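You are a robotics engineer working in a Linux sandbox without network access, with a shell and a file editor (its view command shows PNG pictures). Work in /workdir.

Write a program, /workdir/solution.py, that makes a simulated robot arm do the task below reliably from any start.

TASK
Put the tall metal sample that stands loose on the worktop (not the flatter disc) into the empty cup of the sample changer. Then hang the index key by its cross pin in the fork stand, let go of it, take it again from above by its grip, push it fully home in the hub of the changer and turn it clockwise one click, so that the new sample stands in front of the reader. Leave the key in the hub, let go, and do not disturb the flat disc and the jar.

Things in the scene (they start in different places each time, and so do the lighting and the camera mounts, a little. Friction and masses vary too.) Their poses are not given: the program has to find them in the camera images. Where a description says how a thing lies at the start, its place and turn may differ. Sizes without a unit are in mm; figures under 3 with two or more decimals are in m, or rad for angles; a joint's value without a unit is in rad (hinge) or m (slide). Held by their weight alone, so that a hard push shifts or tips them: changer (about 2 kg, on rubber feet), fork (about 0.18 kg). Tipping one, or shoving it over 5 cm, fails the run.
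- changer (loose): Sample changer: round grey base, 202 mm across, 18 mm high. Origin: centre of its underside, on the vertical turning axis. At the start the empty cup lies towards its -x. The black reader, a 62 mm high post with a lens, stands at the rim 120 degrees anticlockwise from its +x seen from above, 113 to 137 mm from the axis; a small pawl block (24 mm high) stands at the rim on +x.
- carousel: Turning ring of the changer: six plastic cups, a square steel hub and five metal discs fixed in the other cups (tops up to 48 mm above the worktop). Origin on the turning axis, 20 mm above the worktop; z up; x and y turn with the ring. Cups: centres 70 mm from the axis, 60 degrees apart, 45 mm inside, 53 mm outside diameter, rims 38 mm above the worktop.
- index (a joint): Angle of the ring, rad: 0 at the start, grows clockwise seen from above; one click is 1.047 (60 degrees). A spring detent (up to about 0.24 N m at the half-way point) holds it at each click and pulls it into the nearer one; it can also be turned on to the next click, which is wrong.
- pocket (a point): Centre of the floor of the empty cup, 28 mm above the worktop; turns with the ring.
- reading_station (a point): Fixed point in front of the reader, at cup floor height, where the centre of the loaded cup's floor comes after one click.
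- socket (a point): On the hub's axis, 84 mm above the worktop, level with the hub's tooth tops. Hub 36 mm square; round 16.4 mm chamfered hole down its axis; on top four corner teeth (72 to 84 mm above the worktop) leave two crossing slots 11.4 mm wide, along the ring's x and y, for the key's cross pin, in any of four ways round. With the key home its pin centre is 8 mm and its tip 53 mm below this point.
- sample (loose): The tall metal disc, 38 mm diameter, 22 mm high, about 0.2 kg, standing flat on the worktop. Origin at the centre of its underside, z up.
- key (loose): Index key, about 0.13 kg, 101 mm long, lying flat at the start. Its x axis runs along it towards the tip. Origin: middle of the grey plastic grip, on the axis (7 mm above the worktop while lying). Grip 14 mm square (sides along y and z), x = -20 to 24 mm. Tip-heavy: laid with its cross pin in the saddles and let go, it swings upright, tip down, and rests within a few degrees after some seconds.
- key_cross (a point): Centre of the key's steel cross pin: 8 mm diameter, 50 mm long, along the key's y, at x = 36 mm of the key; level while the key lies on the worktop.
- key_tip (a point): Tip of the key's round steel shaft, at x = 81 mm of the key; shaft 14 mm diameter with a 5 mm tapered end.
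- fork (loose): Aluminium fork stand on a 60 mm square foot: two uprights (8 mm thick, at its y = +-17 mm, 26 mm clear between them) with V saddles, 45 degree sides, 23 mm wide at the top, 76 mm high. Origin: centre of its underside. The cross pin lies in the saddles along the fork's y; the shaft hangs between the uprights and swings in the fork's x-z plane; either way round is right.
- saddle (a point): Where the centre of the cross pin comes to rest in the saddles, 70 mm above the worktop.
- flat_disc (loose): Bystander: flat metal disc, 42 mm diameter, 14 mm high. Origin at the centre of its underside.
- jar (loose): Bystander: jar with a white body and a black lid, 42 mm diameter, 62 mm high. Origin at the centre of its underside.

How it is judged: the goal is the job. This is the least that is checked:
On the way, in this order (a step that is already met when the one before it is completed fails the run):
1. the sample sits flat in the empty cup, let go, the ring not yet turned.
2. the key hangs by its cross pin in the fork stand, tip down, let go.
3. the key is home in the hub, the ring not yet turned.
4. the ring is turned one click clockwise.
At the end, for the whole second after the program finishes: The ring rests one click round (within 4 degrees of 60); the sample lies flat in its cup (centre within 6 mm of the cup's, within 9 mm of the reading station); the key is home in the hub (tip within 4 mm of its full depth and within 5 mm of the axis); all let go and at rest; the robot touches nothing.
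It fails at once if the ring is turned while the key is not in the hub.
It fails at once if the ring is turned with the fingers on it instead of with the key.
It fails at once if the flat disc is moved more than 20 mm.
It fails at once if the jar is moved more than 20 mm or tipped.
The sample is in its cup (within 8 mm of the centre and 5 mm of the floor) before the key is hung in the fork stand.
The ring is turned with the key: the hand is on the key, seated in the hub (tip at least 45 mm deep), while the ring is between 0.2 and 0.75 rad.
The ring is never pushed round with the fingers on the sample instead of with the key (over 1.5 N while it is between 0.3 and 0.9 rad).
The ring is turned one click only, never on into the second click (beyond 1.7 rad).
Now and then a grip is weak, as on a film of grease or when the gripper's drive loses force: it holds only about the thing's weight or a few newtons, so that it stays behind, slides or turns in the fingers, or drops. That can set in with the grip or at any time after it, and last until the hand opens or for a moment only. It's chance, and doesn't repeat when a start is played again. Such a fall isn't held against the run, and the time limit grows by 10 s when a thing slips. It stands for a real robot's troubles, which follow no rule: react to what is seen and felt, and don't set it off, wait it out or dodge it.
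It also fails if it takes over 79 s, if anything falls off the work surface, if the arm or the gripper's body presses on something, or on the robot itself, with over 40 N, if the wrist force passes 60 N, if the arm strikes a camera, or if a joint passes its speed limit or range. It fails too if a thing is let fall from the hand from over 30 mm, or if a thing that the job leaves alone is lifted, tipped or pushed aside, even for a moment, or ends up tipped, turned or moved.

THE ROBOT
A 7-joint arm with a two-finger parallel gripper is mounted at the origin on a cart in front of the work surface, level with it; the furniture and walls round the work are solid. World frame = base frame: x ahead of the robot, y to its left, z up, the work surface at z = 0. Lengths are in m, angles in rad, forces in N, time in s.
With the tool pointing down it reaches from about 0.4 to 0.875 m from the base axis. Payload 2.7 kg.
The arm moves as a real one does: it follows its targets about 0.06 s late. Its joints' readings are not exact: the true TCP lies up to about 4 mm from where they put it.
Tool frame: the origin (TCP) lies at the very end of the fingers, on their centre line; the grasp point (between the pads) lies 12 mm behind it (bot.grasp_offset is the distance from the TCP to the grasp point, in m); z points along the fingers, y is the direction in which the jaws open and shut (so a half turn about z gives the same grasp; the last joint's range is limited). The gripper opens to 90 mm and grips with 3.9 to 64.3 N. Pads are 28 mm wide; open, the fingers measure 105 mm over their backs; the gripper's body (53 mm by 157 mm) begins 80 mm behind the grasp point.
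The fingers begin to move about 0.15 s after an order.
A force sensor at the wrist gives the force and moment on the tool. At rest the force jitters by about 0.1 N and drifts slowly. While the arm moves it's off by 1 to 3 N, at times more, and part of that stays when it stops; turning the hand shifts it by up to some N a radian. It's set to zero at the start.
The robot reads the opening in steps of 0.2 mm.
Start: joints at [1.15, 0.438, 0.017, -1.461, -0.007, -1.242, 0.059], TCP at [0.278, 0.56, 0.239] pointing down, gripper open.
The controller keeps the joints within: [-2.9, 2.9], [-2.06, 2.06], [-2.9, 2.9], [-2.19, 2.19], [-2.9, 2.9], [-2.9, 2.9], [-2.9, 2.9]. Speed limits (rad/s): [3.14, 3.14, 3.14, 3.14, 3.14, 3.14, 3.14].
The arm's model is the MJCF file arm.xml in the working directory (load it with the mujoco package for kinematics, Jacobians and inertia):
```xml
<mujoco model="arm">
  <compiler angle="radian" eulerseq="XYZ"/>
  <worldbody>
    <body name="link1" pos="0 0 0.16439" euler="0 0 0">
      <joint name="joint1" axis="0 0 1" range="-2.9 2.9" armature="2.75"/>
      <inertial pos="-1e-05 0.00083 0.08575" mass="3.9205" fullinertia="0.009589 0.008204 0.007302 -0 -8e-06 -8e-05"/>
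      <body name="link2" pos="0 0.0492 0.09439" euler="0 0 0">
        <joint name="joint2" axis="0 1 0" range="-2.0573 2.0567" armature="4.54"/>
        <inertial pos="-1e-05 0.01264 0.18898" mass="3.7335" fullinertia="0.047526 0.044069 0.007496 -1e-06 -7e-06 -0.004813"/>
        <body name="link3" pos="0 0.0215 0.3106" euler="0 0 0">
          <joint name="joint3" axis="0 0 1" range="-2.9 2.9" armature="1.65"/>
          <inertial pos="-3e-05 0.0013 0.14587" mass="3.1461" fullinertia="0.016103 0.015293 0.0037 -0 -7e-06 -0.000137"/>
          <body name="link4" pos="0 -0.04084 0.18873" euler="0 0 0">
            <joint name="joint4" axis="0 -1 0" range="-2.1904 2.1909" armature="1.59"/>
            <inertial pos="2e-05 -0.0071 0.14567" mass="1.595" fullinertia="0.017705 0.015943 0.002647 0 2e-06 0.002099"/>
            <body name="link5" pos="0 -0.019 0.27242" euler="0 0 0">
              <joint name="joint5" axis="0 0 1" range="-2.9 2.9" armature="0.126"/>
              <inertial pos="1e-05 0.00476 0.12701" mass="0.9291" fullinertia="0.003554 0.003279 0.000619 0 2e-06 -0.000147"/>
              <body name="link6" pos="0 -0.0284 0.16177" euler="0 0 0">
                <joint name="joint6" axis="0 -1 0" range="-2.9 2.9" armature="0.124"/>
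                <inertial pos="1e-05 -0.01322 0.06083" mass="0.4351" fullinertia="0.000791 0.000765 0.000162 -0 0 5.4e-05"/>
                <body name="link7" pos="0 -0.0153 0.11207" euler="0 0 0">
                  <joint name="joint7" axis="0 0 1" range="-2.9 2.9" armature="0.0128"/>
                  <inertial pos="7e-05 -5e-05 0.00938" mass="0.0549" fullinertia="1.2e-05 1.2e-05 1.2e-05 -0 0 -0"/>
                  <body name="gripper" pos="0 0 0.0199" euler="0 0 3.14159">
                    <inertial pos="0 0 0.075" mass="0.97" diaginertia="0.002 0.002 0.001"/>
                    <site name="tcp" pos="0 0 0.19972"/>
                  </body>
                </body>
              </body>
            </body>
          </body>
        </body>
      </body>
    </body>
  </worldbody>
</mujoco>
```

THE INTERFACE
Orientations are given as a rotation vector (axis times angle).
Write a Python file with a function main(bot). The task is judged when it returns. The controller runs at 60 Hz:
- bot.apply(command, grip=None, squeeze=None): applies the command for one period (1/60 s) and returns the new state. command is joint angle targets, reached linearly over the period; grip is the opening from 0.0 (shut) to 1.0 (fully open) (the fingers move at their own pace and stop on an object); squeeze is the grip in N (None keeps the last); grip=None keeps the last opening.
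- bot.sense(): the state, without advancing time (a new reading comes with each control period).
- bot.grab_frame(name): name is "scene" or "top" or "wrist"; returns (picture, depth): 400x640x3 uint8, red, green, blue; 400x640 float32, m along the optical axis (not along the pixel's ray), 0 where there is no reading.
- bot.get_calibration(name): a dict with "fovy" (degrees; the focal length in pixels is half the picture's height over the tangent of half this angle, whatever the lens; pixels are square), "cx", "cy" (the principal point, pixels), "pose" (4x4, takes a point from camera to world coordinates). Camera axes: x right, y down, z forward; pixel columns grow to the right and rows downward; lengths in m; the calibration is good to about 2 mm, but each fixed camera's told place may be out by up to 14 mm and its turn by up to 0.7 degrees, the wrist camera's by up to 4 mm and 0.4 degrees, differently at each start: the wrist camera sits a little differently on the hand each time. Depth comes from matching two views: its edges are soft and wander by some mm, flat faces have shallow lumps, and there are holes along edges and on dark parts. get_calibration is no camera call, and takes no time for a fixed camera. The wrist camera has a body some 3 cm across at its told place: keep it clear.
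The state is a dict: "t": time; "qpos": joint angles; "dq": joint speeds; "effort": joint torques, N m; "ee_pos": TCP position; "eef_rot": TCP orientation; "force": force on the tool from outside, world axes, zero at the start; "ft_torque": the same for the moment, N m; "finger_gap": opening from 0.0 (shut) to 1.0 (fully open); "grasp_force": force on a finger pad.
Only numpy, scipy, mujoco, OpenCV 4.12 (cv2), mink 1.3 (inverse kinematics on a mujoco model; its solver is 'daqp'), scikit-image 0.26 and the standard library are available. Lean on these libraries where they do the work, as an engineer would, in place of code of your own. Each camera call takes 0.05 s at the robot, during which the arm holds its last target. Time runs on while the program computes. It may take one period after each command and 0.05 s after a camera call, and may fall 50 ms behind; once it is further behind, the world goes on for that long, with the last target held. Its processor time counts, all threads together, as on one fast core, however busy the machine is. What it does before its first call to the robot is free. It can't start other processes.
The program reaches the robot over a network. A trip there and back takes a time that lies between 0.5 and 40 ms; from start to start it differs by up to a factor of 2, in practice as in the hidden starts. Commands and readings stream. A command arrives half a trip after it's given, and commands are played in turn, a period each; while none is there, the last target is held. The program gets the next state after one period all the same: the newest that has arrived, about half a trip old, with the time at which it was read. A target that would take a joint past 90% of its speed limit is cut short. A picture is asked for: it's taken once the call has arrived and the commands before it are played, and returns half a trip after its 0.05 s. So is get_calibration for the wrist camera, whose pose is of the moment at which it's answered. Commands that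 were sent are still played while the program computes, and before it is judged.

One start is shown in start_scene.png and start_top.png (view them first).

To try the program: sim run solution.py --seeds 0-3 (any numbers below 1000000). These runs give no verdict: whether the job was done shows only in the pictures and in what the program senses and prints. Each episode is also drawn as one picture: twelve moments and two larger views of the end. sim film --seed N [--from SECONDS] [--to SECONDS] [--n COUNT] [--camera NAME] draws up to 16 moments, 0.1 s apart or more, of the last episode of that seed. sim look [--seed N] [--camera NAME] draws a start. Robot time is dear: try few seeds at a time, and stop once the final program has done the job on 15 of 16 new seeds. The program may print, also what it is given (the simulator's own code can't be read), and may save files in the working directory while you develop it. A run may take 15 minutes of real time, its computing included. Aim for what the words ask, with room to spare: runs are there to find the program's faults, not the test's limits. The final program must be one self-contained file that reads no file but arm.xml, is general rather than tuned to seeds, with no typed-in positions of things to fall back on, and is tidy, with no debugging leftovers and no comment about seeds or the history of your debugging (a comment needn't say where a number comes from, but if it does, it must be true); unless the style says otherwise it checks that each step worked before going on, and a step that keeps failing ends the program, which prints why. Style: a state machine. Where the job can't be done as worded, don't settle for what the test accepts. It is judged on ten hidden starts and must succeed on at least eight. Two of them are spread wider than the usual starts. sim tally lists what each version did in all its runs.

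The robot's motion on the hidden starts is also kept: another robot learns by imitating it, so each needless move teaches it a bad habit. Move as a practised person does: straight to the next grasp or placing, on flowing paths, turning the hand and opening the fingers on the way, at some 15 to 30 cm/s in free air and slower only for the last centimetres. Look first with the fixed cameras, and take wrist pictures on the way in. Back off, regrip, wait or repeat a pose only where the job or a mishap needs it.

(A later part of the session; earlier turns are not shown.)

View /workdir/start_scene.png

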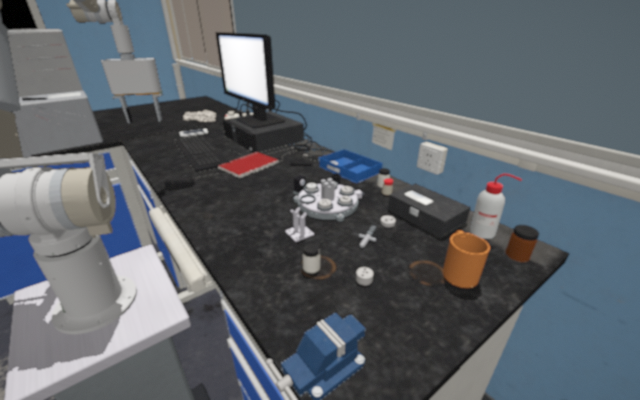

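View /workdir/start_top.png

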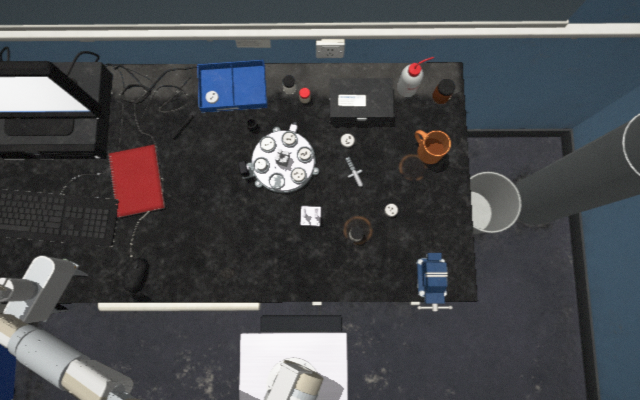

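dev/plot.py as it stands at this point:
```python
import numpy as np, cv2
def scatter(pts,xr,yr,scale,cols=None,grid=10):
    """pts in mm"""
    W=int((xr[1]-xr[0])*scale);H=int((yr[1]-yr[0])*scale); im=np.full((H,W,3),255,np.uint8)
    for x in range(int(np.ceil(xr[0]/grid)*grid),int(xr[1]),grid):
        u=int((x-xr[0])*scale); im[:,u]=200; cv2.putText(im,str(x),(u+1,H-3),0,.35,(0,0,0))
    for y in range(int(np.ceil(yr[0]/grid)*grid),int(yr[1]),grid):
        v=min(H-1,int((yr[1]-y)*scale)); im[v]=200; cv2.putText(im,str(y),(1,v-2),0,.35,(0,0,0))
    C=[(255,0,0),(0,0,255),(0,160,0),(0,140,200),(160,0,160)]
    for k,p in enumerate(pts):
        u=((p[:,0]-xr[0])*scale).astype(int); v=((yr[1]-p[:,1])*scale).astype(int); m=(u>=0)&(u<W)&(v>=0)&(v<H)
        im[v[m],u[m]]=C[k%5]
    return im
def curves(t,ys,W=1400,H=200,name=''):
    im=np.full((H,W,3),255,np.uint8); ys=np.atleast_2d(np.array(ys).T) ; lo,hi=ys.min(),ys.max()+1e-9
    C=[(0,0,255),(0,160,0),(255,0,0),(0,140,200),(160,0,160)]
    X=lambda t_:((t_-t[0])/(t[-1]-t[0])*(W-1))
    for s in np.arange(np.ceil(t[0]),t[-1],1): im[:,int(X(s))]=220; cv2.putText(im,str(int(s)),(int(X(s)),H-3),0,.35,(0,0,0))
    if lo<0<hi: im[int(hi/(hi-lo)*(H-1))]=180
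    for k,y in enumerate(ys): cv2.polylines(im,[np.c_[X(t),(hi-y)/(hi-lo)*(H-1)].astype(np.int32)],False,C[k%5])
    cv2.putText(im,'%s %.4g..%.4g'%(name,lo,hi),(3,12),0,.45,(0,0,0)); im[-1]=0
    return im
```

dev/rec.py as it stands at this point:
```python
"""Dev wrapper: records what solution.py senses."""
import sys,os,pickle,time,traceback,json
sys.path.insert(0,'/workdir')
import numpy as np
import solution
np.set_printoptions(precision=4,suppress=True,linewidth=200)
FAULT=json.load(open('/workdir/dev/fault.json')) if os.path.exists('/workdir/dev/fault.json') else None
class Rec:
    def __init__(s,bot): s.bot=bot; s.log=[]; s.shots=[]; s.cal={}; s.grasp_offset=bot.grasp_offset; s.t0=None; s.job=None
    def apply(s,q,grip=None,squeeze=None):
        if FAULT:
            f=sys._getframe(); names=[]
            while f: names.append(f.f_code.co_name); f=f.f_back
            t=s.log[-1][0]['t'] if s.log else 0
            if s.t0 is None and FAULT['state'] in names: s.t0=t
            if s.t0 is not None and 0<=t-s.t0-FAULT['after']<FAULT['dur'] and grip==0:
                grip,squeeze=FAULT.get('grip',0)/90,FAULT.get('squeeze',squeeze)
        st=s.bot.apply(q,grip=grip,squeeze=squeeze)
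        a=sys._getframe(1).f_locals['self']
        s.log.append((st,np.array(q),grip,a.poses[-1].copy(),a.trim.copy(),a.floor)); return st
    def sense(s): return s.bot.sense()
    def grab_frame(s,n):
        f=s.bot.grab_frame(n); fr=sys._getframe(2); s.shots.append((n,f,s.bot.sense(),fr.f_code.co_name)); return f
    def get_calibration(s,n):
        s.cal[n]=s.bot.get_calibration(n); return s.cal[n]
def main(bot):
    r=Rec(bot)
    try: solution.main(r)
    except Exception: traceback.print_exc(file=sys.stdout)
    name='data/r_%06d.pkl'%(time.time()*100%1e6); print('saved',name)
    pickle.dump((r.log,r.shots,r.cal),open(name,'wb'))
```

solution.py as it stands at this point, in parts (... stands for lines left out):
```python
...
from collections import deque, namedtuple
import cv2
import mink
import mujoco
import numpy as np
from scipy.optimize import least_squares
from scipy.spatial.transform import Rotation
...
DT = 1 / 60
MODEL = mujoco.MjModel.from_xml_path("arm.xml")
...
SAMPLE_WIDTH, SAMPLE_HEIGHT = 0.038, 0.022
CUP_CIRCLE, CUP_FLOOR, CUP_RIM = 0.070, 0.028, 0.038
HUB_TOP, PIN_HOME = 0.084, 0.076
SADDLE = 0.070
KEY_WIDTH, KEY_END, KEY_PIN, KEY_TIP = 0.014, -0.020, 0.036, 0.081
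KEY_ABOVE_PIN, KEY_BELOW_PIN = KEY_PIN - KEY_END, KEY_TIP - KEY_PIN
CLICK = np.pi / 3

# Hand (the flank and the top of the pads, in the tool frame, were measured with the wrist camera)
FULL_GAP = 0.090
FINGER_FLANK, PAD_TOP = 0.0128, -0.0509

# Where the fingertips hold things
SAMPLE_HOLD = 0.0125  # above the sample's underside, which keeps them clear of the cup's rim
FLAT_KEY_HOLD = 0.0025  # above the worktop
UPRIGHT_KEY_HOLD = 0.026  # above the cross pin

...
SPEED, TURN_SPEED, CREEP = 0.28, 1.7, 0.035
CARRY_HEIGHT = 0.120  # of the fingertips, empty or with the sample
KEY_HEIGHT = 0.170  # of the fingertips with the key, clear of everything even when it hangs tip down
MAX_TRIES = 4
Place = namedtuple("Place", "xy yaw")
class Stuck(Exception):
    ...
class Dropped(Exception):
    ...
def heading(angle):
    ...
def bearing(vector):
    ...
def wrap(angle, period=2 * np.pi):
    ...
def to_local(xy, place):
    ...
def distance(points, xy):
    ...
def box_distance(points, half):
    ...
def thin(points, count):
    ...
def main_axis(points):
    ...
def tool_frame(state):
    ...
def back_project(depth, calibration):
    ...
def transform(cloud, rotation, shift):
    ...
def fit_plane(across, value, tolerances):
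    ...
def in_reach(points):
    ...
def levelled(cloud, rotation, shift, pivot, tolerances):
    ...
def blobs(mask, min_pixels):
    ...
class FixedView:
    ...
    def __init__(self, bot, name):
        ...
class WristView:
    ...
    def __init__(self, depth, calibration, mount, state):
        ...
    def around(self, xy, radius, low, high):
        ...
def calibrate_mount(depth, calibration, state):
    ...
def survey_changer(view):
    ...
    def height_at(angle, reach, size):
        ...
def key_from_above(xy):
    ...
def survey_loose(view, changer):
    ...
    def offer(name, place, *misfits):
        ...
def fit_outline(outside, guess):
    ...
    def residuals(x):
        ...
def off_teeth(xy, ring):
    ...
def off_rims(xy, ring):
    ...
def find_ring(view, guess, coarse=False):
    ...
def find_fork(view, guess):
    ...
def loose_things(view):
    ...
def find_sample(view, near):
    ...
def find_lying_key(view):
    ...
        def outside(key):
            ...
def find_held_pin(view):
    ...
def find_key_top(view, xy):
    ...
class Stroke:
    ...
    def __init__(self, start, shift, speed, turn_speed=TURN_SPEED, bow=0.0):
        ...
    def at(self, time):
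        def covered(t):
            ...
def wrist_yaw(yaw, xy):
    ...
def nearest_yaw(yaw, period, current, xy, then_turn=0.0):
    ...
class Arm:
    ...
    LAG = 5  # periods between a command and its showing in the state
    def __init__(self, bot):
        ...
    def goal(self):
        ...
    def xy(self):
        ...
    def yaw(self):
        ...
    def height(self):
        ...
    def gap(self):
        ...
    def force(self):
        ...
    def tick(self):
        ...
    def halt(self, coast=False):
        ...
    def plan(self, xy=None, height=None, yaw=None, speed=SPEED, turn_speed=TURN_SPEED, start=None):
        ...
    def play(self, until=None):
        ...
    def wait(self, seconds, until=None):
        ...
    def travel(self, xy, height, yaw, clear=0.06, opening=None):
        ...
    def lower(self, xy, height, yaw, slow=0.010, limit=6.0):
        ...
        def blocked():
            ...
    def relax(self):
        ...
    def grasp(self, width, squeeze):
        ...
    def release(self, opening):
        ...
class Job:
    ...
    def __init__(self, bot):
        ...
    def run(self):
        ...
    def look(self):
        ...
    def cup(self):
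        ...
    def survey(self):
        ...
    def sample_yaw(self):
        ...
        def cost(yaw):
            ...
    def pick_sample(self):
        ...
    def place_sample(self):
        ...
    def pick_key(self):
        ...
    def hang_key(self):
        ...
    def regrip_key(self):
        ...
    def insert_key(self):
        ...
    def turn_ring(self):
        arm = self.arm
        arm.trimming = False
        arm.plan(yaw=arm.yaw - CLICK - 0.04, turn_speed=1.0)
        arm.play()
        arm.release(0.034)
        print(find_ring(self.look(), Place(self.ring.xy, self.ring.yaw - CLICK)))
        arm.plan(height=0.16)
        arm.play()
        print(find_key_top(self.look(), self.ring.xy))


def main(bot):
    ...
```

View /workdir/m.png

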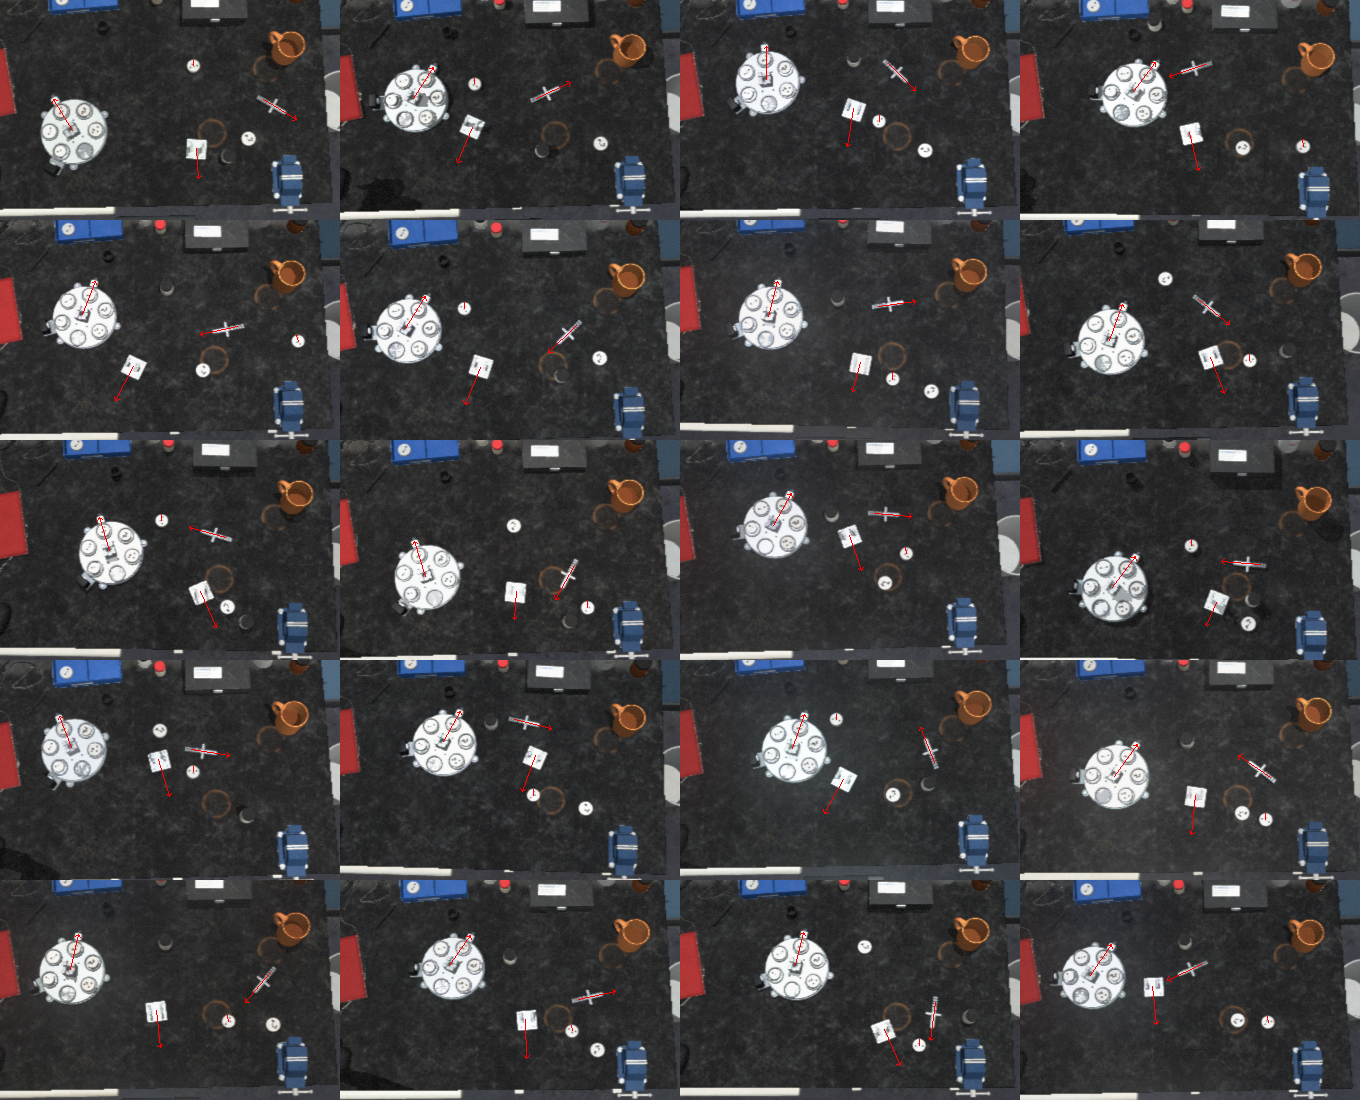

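```bash
cd /workdir; sed -i 's/FINGER_FLANK, PAD_TOP = 0.0128/FINGER_FLANK, PAD_TOP = 0.0137/' solution.py; sim run dev/rec.py --seeds 0
```

```text
seed 0: stopped at 29.62 s: the program stopped with an error, or used up its computing time (29.62 s)
  peaks (forces smoothed over 0.04 s; joint_speed as a share of its limit): {'wrist_N': 19.12, 'joint_speed': 0.64}
  printed:
    Traceback (most recent call last):
      File "/workdir/dev/rec.py", line 31, in main
        pickle.dump((r.log,r.shots,r.cal),open(name,'wb'))
        ~~~~~~~~~~~^^^^^^^^^^^^^^^^^^^^^^^^^^^^^^^^^^^^^^^
    OSError: [Errno 27] File too large
      0.0 s  survey
      0.0 s  pick_sample
      5.6 s  place_sample
    Place(xy=array([0.6055, 0.1267]), yaw=np.float64(-0.5811145650174322))
    True
     10.0 s  pick_key
    Place(xy=array([ 0.7042, -0.0953]), yaw=np.float64(1.8851725823064112))
     13.4 s  hang_key
    [ 0.0319  0.     -0.0016] Place(xy=array([ 0.4873, -0.0501]), yaw=np.float64(3.3621918450510235))
    True
     16.9 s  regrip_key
    18.5667 (array([-4.7664,  1.384 ]), np.float64(0.1254656499779574))
    18.6667 (array([-4.9104,  1.4736]), np.float64(0.12538383526012148))
    18.775 (array([-4.8852,  1.3384]), np.float64(0.12546720456432653))
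    18.875 (array([-5.0303,  1.3912]), np.float64(0.1255109815716344))
    18.975 (array([-4.8631,  1.4386]), np.float64(0.1254555974094594))
    19.075 (array([-4.7453,  1.4563]), np.float64(0.12539653314200983))
    19.1833 (array([-4.8288,  1.4147]), np.float64(0.12537771510581175))
    19.2833 (array([-4.7995,  1.5094]), np.float64(0.12536304911901786))
    19.3833 (array([-4.8195,  1.2969]), np.float64(0.12535278351590184))
    19.4833 (array([-4.8183,  1.5208]), np.float64(0.12536779855957564))
    19.5833 (array([-4.5927,  1.3786]), np.float64(0.1254488130123162))
    19.6917 (array([-4.7067,  1.3853]), np.float64(0.1255180989337684))
    19.7917 (array([-4.6197,  1.4313]), np.float64(0.12537913735115155))
    19.8917 (array([-4.8618,  1.4675]), np.float64(0.12543330604839897))
    19.9917 (array([-4.6637,  1.4925]), np.float64(0.12544582604877347))
    20.1 (array([-4.5696,  1.3461]), np.float64(0.12540855456188502))
    20.2 (array([-4.8325,  1.4912]), np.float64(0.12547912751942608))
    20.3 (array([-4.7838,  1.2944]), np.float64(0.12542277714158243))
    20.4 (array([-4.852 ,  1.7043]), np.float64(0.1254336304385654))
    20.5083 (array([-4.8667,  1.4908]), np.float64(0.12536813058709137))
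    20.6083 (array([-4.8027,  1.3662]), np.float64(0.12534681953900245))
    20.7083 (array([-4.8779,  1.2856]), np.float64(0.12544864374799888))
    20.8083 (array([-5.3176,  1.6026]), np.float64(0.1254414690859731))
    20.9167 (array([-4.9296,  1.4493]), np.float64(0.12535575680434705))
    21.0167 (array([-4.9265,  1.1505]), np.float64(0.12542225938561735))
    21.1167 (array([-4.8861,  1.5152]), np.float64(0.12532908025269324))
    21.2167 (array([-4.6484,  1.0334]), np.float64(0.12541906700773692))
    21.3167 (array([-4.8753,  1.0502]), np.float64(0.12543664021679193))
    21.425 (array([-4.6576,  1.4198]), np.float64(0.12544949404124556))
    21.525 (array([-4.7378,  1.3498]), np.float64(0.1253440812426178))
     23.1 s  insert_key
    Place(xy=array([0.6057, 0.126 ]), yaw=np.float64(-0.5774126631210487))
    True 0.10133519054614853
     27.2 s  turn_ring
    Place(xy=array([0.6063, 0.126 ]), yaw=np.float64(-1.5379649733261385))
    [0.6054 0.1252 0.1322]
    saved data/r_807208.pkl
seed 0 drawn, picture: /workdir/pics/film_23_0.png
1 run
```

View /workdir/pics/film_23_0.png

```bash
cd /workdir; ls -la data/r_*; rm data/r_*; sim film --seed 0 --from 16.4 --to 18.2 --n 16 --camera wrist
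```

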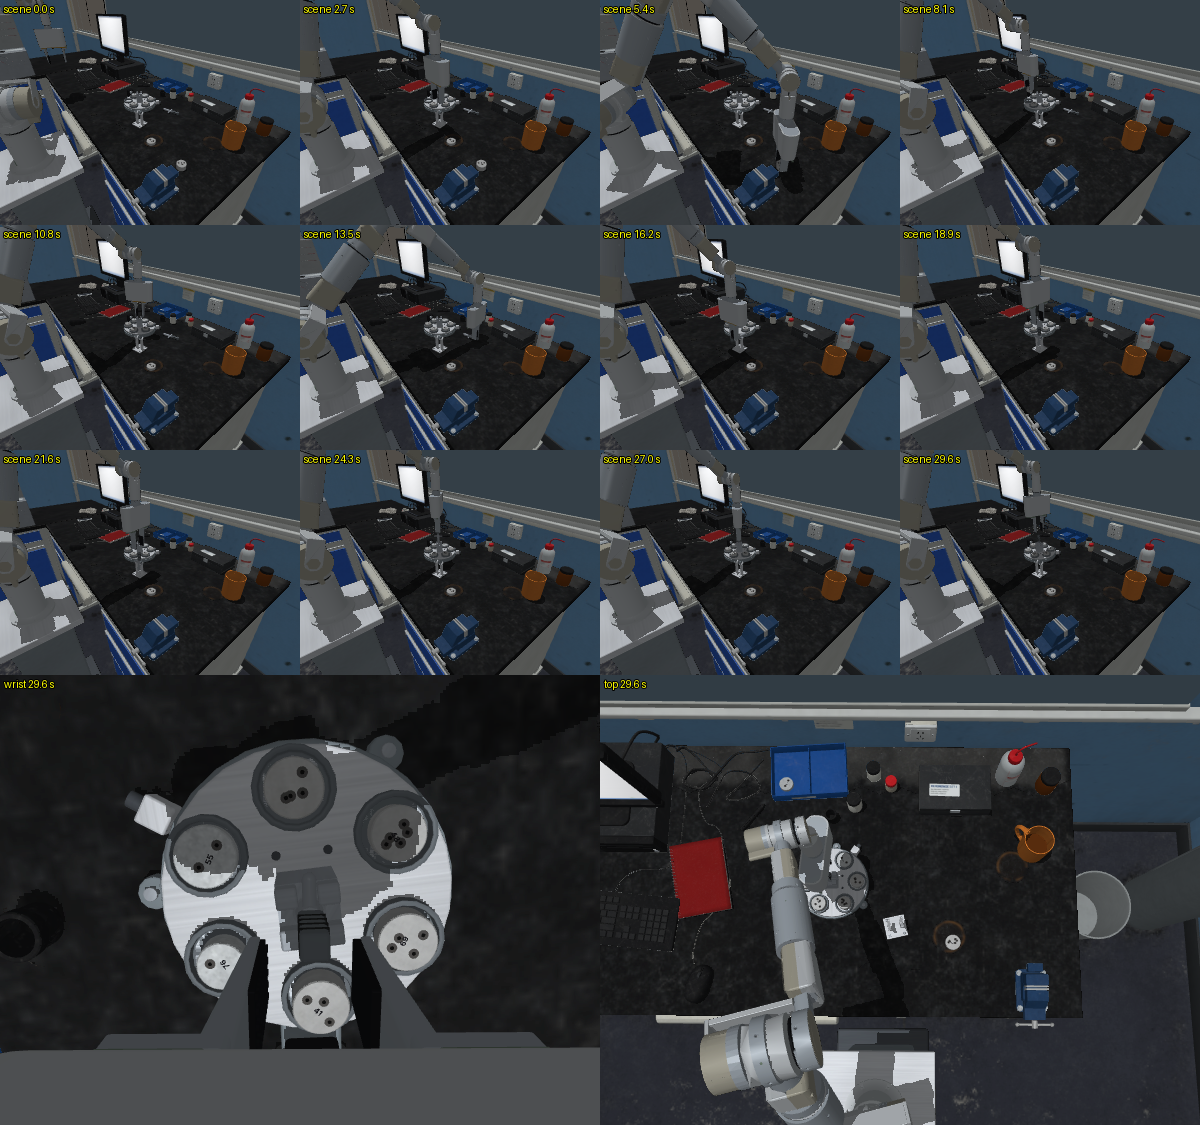

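```text
-rw-r--r-- 1 agent agent 67108864 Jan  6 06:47 data/r_807208.pkl
picture: /workdir/pics/part_0_0.png
```

View /workdir/pics/part_0_0.png

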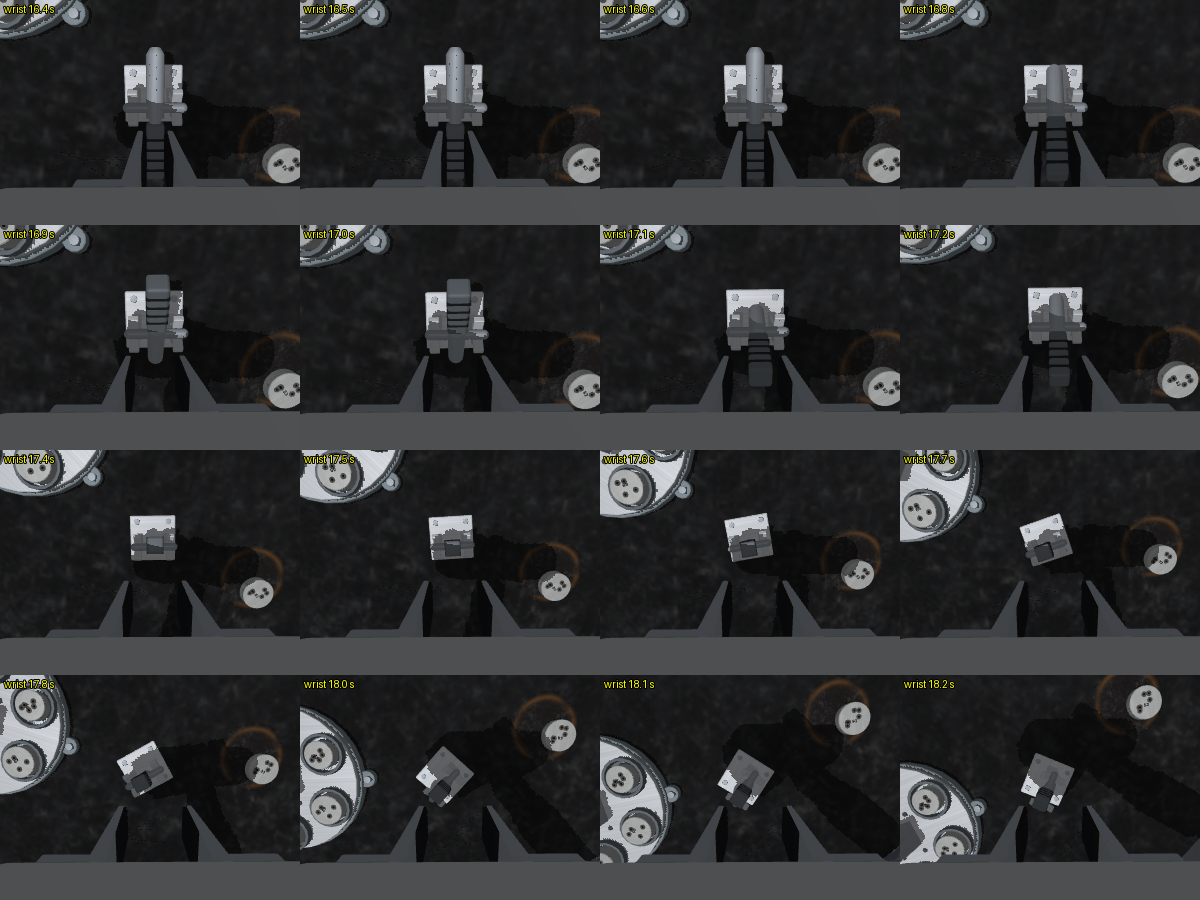

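```bash
cd /workdir; python - <<'E'
s=open('solution.py').read()
s=s.replace("range(30)","range(3)").replace("CLICK - 0.04,","CLICK - 0.11,").replace("        print(find_key_top(self.look(), self.ring.xy))","        v=self.look(); print(find_key_top(v, self.ring.xy),find_ring(v, Place(self.ring.xy, self.ring.yaw - CLICK)))")
open('solution.py','w').write(s)
s=open('dev/rec.py').read()
s=s.replace("s.shots.append((n,f,","len(s.shots)<34 and s.shots.append((n,f,")
open('dev/rec.py','w').write(s)
E
sim run dev/rec.py --seeds 1-3
cat > dev/curves.py <<'E'
import sys; sys.path.insert(0,'dev')
from plot import *
import pickle
log,shots,cal=pickle.load(open(sys.argv[1],'rb'))
t=np.array([l[0]['t'] for l in log]); g=lambda k:np.array([l[0][k] for l in log]); c=np.array([l[3] for l in log]); fl=np.array([l[5] for l in log])
a,b=(float(sys.argv[2]),float(sys.argv[3])) if len(sys.argv)>2 else (0,1e3)
m=(t>a)&(t<b); e=g('ee_pos'); err=e-np.vstack([c[:1].repeat(4,0),c[:-4]])[:,:3]
v=np.linalg.norm(np.gradient(e,t+np.arange(len(t))*1e-7,axis=0),axis=1).clip(0,.5)
cv2.imwrite('m.png',np.vstack([curves(t[m],y[m],name=n,H=h) for y,n,h in ((np.c_[e[:,2]-fl,v],'z,speed',220),((err*1e3).clip(-5,5),'err',200),(g('force'),'F',220),(g('ft_torque'),'M',200),(np.c_[g('finger_gap')*90,g('grasp_force')],'gap,gf',160),(c[:,3:],'yaw',100))]))
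E
```

```text
seed 1: ran (29.07 s, 0.12 s of it while the program computed)
  peaks (forces smoothed over 0.04 s; joint_speed as a share of its limit): {'wrist_N': 20.29, 'joint_speed': 0.56}
  printed:
      0.0 s  survey
      0.0 s  pick_sample
      5.1 s  place_sample
    Place(xy=array([0.4707, 0.223 ]), yaw=np.float64(0.5345910723455863))
    True
      9.0 s  pick_key
    Place(xy=array([ 0.5591, -0.3598]), yaw=np.float64(-2.120416891849313))
     13.3 s  hang_key
    [ 0.0325  0.     -0.0054] Place(xy=array([ 0.4116, -0.1491]), yaw=np.float64(3.0685400377947083))
    True
     17.1 s  regrip_key
    18.7417 (array([0.8703, 0.666 ]), np.float64(0.12608200200721495))
    18.8417 (array([0.8343, 0.6836]), np.float64(0.12606627405190668))
    18.95 (array([0.865, 0.873]), np.float64(0.12606860998463124))
     20.6 s  insert_key
    Place(xy=array([0.4703, 0.2233]), yaw=np.float64(0.5399286949317227))
    True 0.10128871315393877
     25.2 s  turn_ring
    Place(xy=array([0.4708, 0.2237]), yaw=np.float64(-0.4940266271726421))
    [0.4705 0.2236 0.1326] Place(xy=array([0.4709, 0.2235]), yaw=np.float64(-0.49678900560820166))
    saved data/r_812718.pkl
seed 2: ran (26.26 s, 0.12 s of it while the program computed)
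  peaks (forces smoothed over 0.04 s; joint_speed as a share of its limit): {'wrist_N': 10.32, 'joint_speed': 0.56}
  printed:
      0.0 s  survey
      0.0 s  pick_sample
      4.4 s  place_sample
    Place(xy=array([0.5799, 0.2362]), yaw=np.float64(-0.4910520146730445))
    True
      7.7 s  pick_key
    Place(xy=array([ 0.5777, -0.1457]), yaw=np.float64(-1.1493202662536197))
     11.5 s  hang_key
    [ 0.0353  0.     -0.0026] Place(xy=array([0.493 , 0.0601]), yaw=np.float64(2.692091512561984))
    True
     14.9 s  regrip_key
    16.5833 (array([ 0.3426, -0.4117]), np.float64(0.1258474964116301))
    16.6917 (array([ 0.1359, -0.377 ]), np.float64(0.12579679487805281))
    16.7917 (array([ 0.1071, -0.4182]), np.float64(0.1258498704182033))
     18.4 s  insert_key
    Place(xy=array([0.5809, 0.2356]), yaw=np.float64(-0.4899046971187054))
    True 0.10138250422755805
     22.4 s  turn_ring
    Place(xy=array([0.5815, 0.2354]), yaw=np.float64(-1.5285595338207976))
    [0.5823 0.2363 0.1323] Place(xy=array([0.5811, 0.2357]), yaw=np.float64(-1.5262636010029569))
    saved data/r_812804.pkl
seed 3: ran (27.86 s, 0.12 s of it while the program computed)
  peaks (forces smoothed over 0.04 s; joint_speed as a share of its limit): {'wrist_N': 17.56, 'joint_speed': 0.54}
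  printed:
      0.0 s  survey
      0.0 s  pick_sample
      4.8 s  place_sample
    Place(xy=array([0.6339, 0.2047]), yaw=np.float64(0.0956727977986511))
    True
      8.5 s  pick_key
    Place(xy=array([ 0.6873, -0.1773]), yaw=np.float64(-2.3325635734424766))
     12.2 s  hang_key
    [ 0.0343  0.     -0.0056] Place(xy=array([ 0.5451, -0.0651]), yaw=np.float64(2.8350219977241546))
    True
     16.0 s  regrip_key
    17.6583 (array([-1.1447,  1.0666]), np.float64(0.1263384257940805))
    17.7583 (array([-1.1827,  0.9547]), np.float64(0.126347519659048))
    17.8667 (array([-1.1942,  0.6696]), np.float64(0.1263913239840526))
     19.5 s  insert_key
    Place(xy=array([0.634 , 0.2045]), yaw=np.float64(0.10352483439825104))
    True 0.10127029202098974
     24.0 s  turn_ring
    Place(xy=array([0.6346, 0.2046]), yaw=np.float64(-0.9624973936675154))
    [0.6348 0.2036 0.1328] Place(xy=array([0.6346, 0.2036]), yaw=np.float64(-0.9660026648090562))
    saved data/r_812591.pkl
seed 1 drawn, picture: /workdir/pics/film_26_1.png
seed 2 drawn, picture: /workdir/pics/film_26_2.png
seed 3 drawn, picture: /workdir/pics/film_26_3.png
3 run
```

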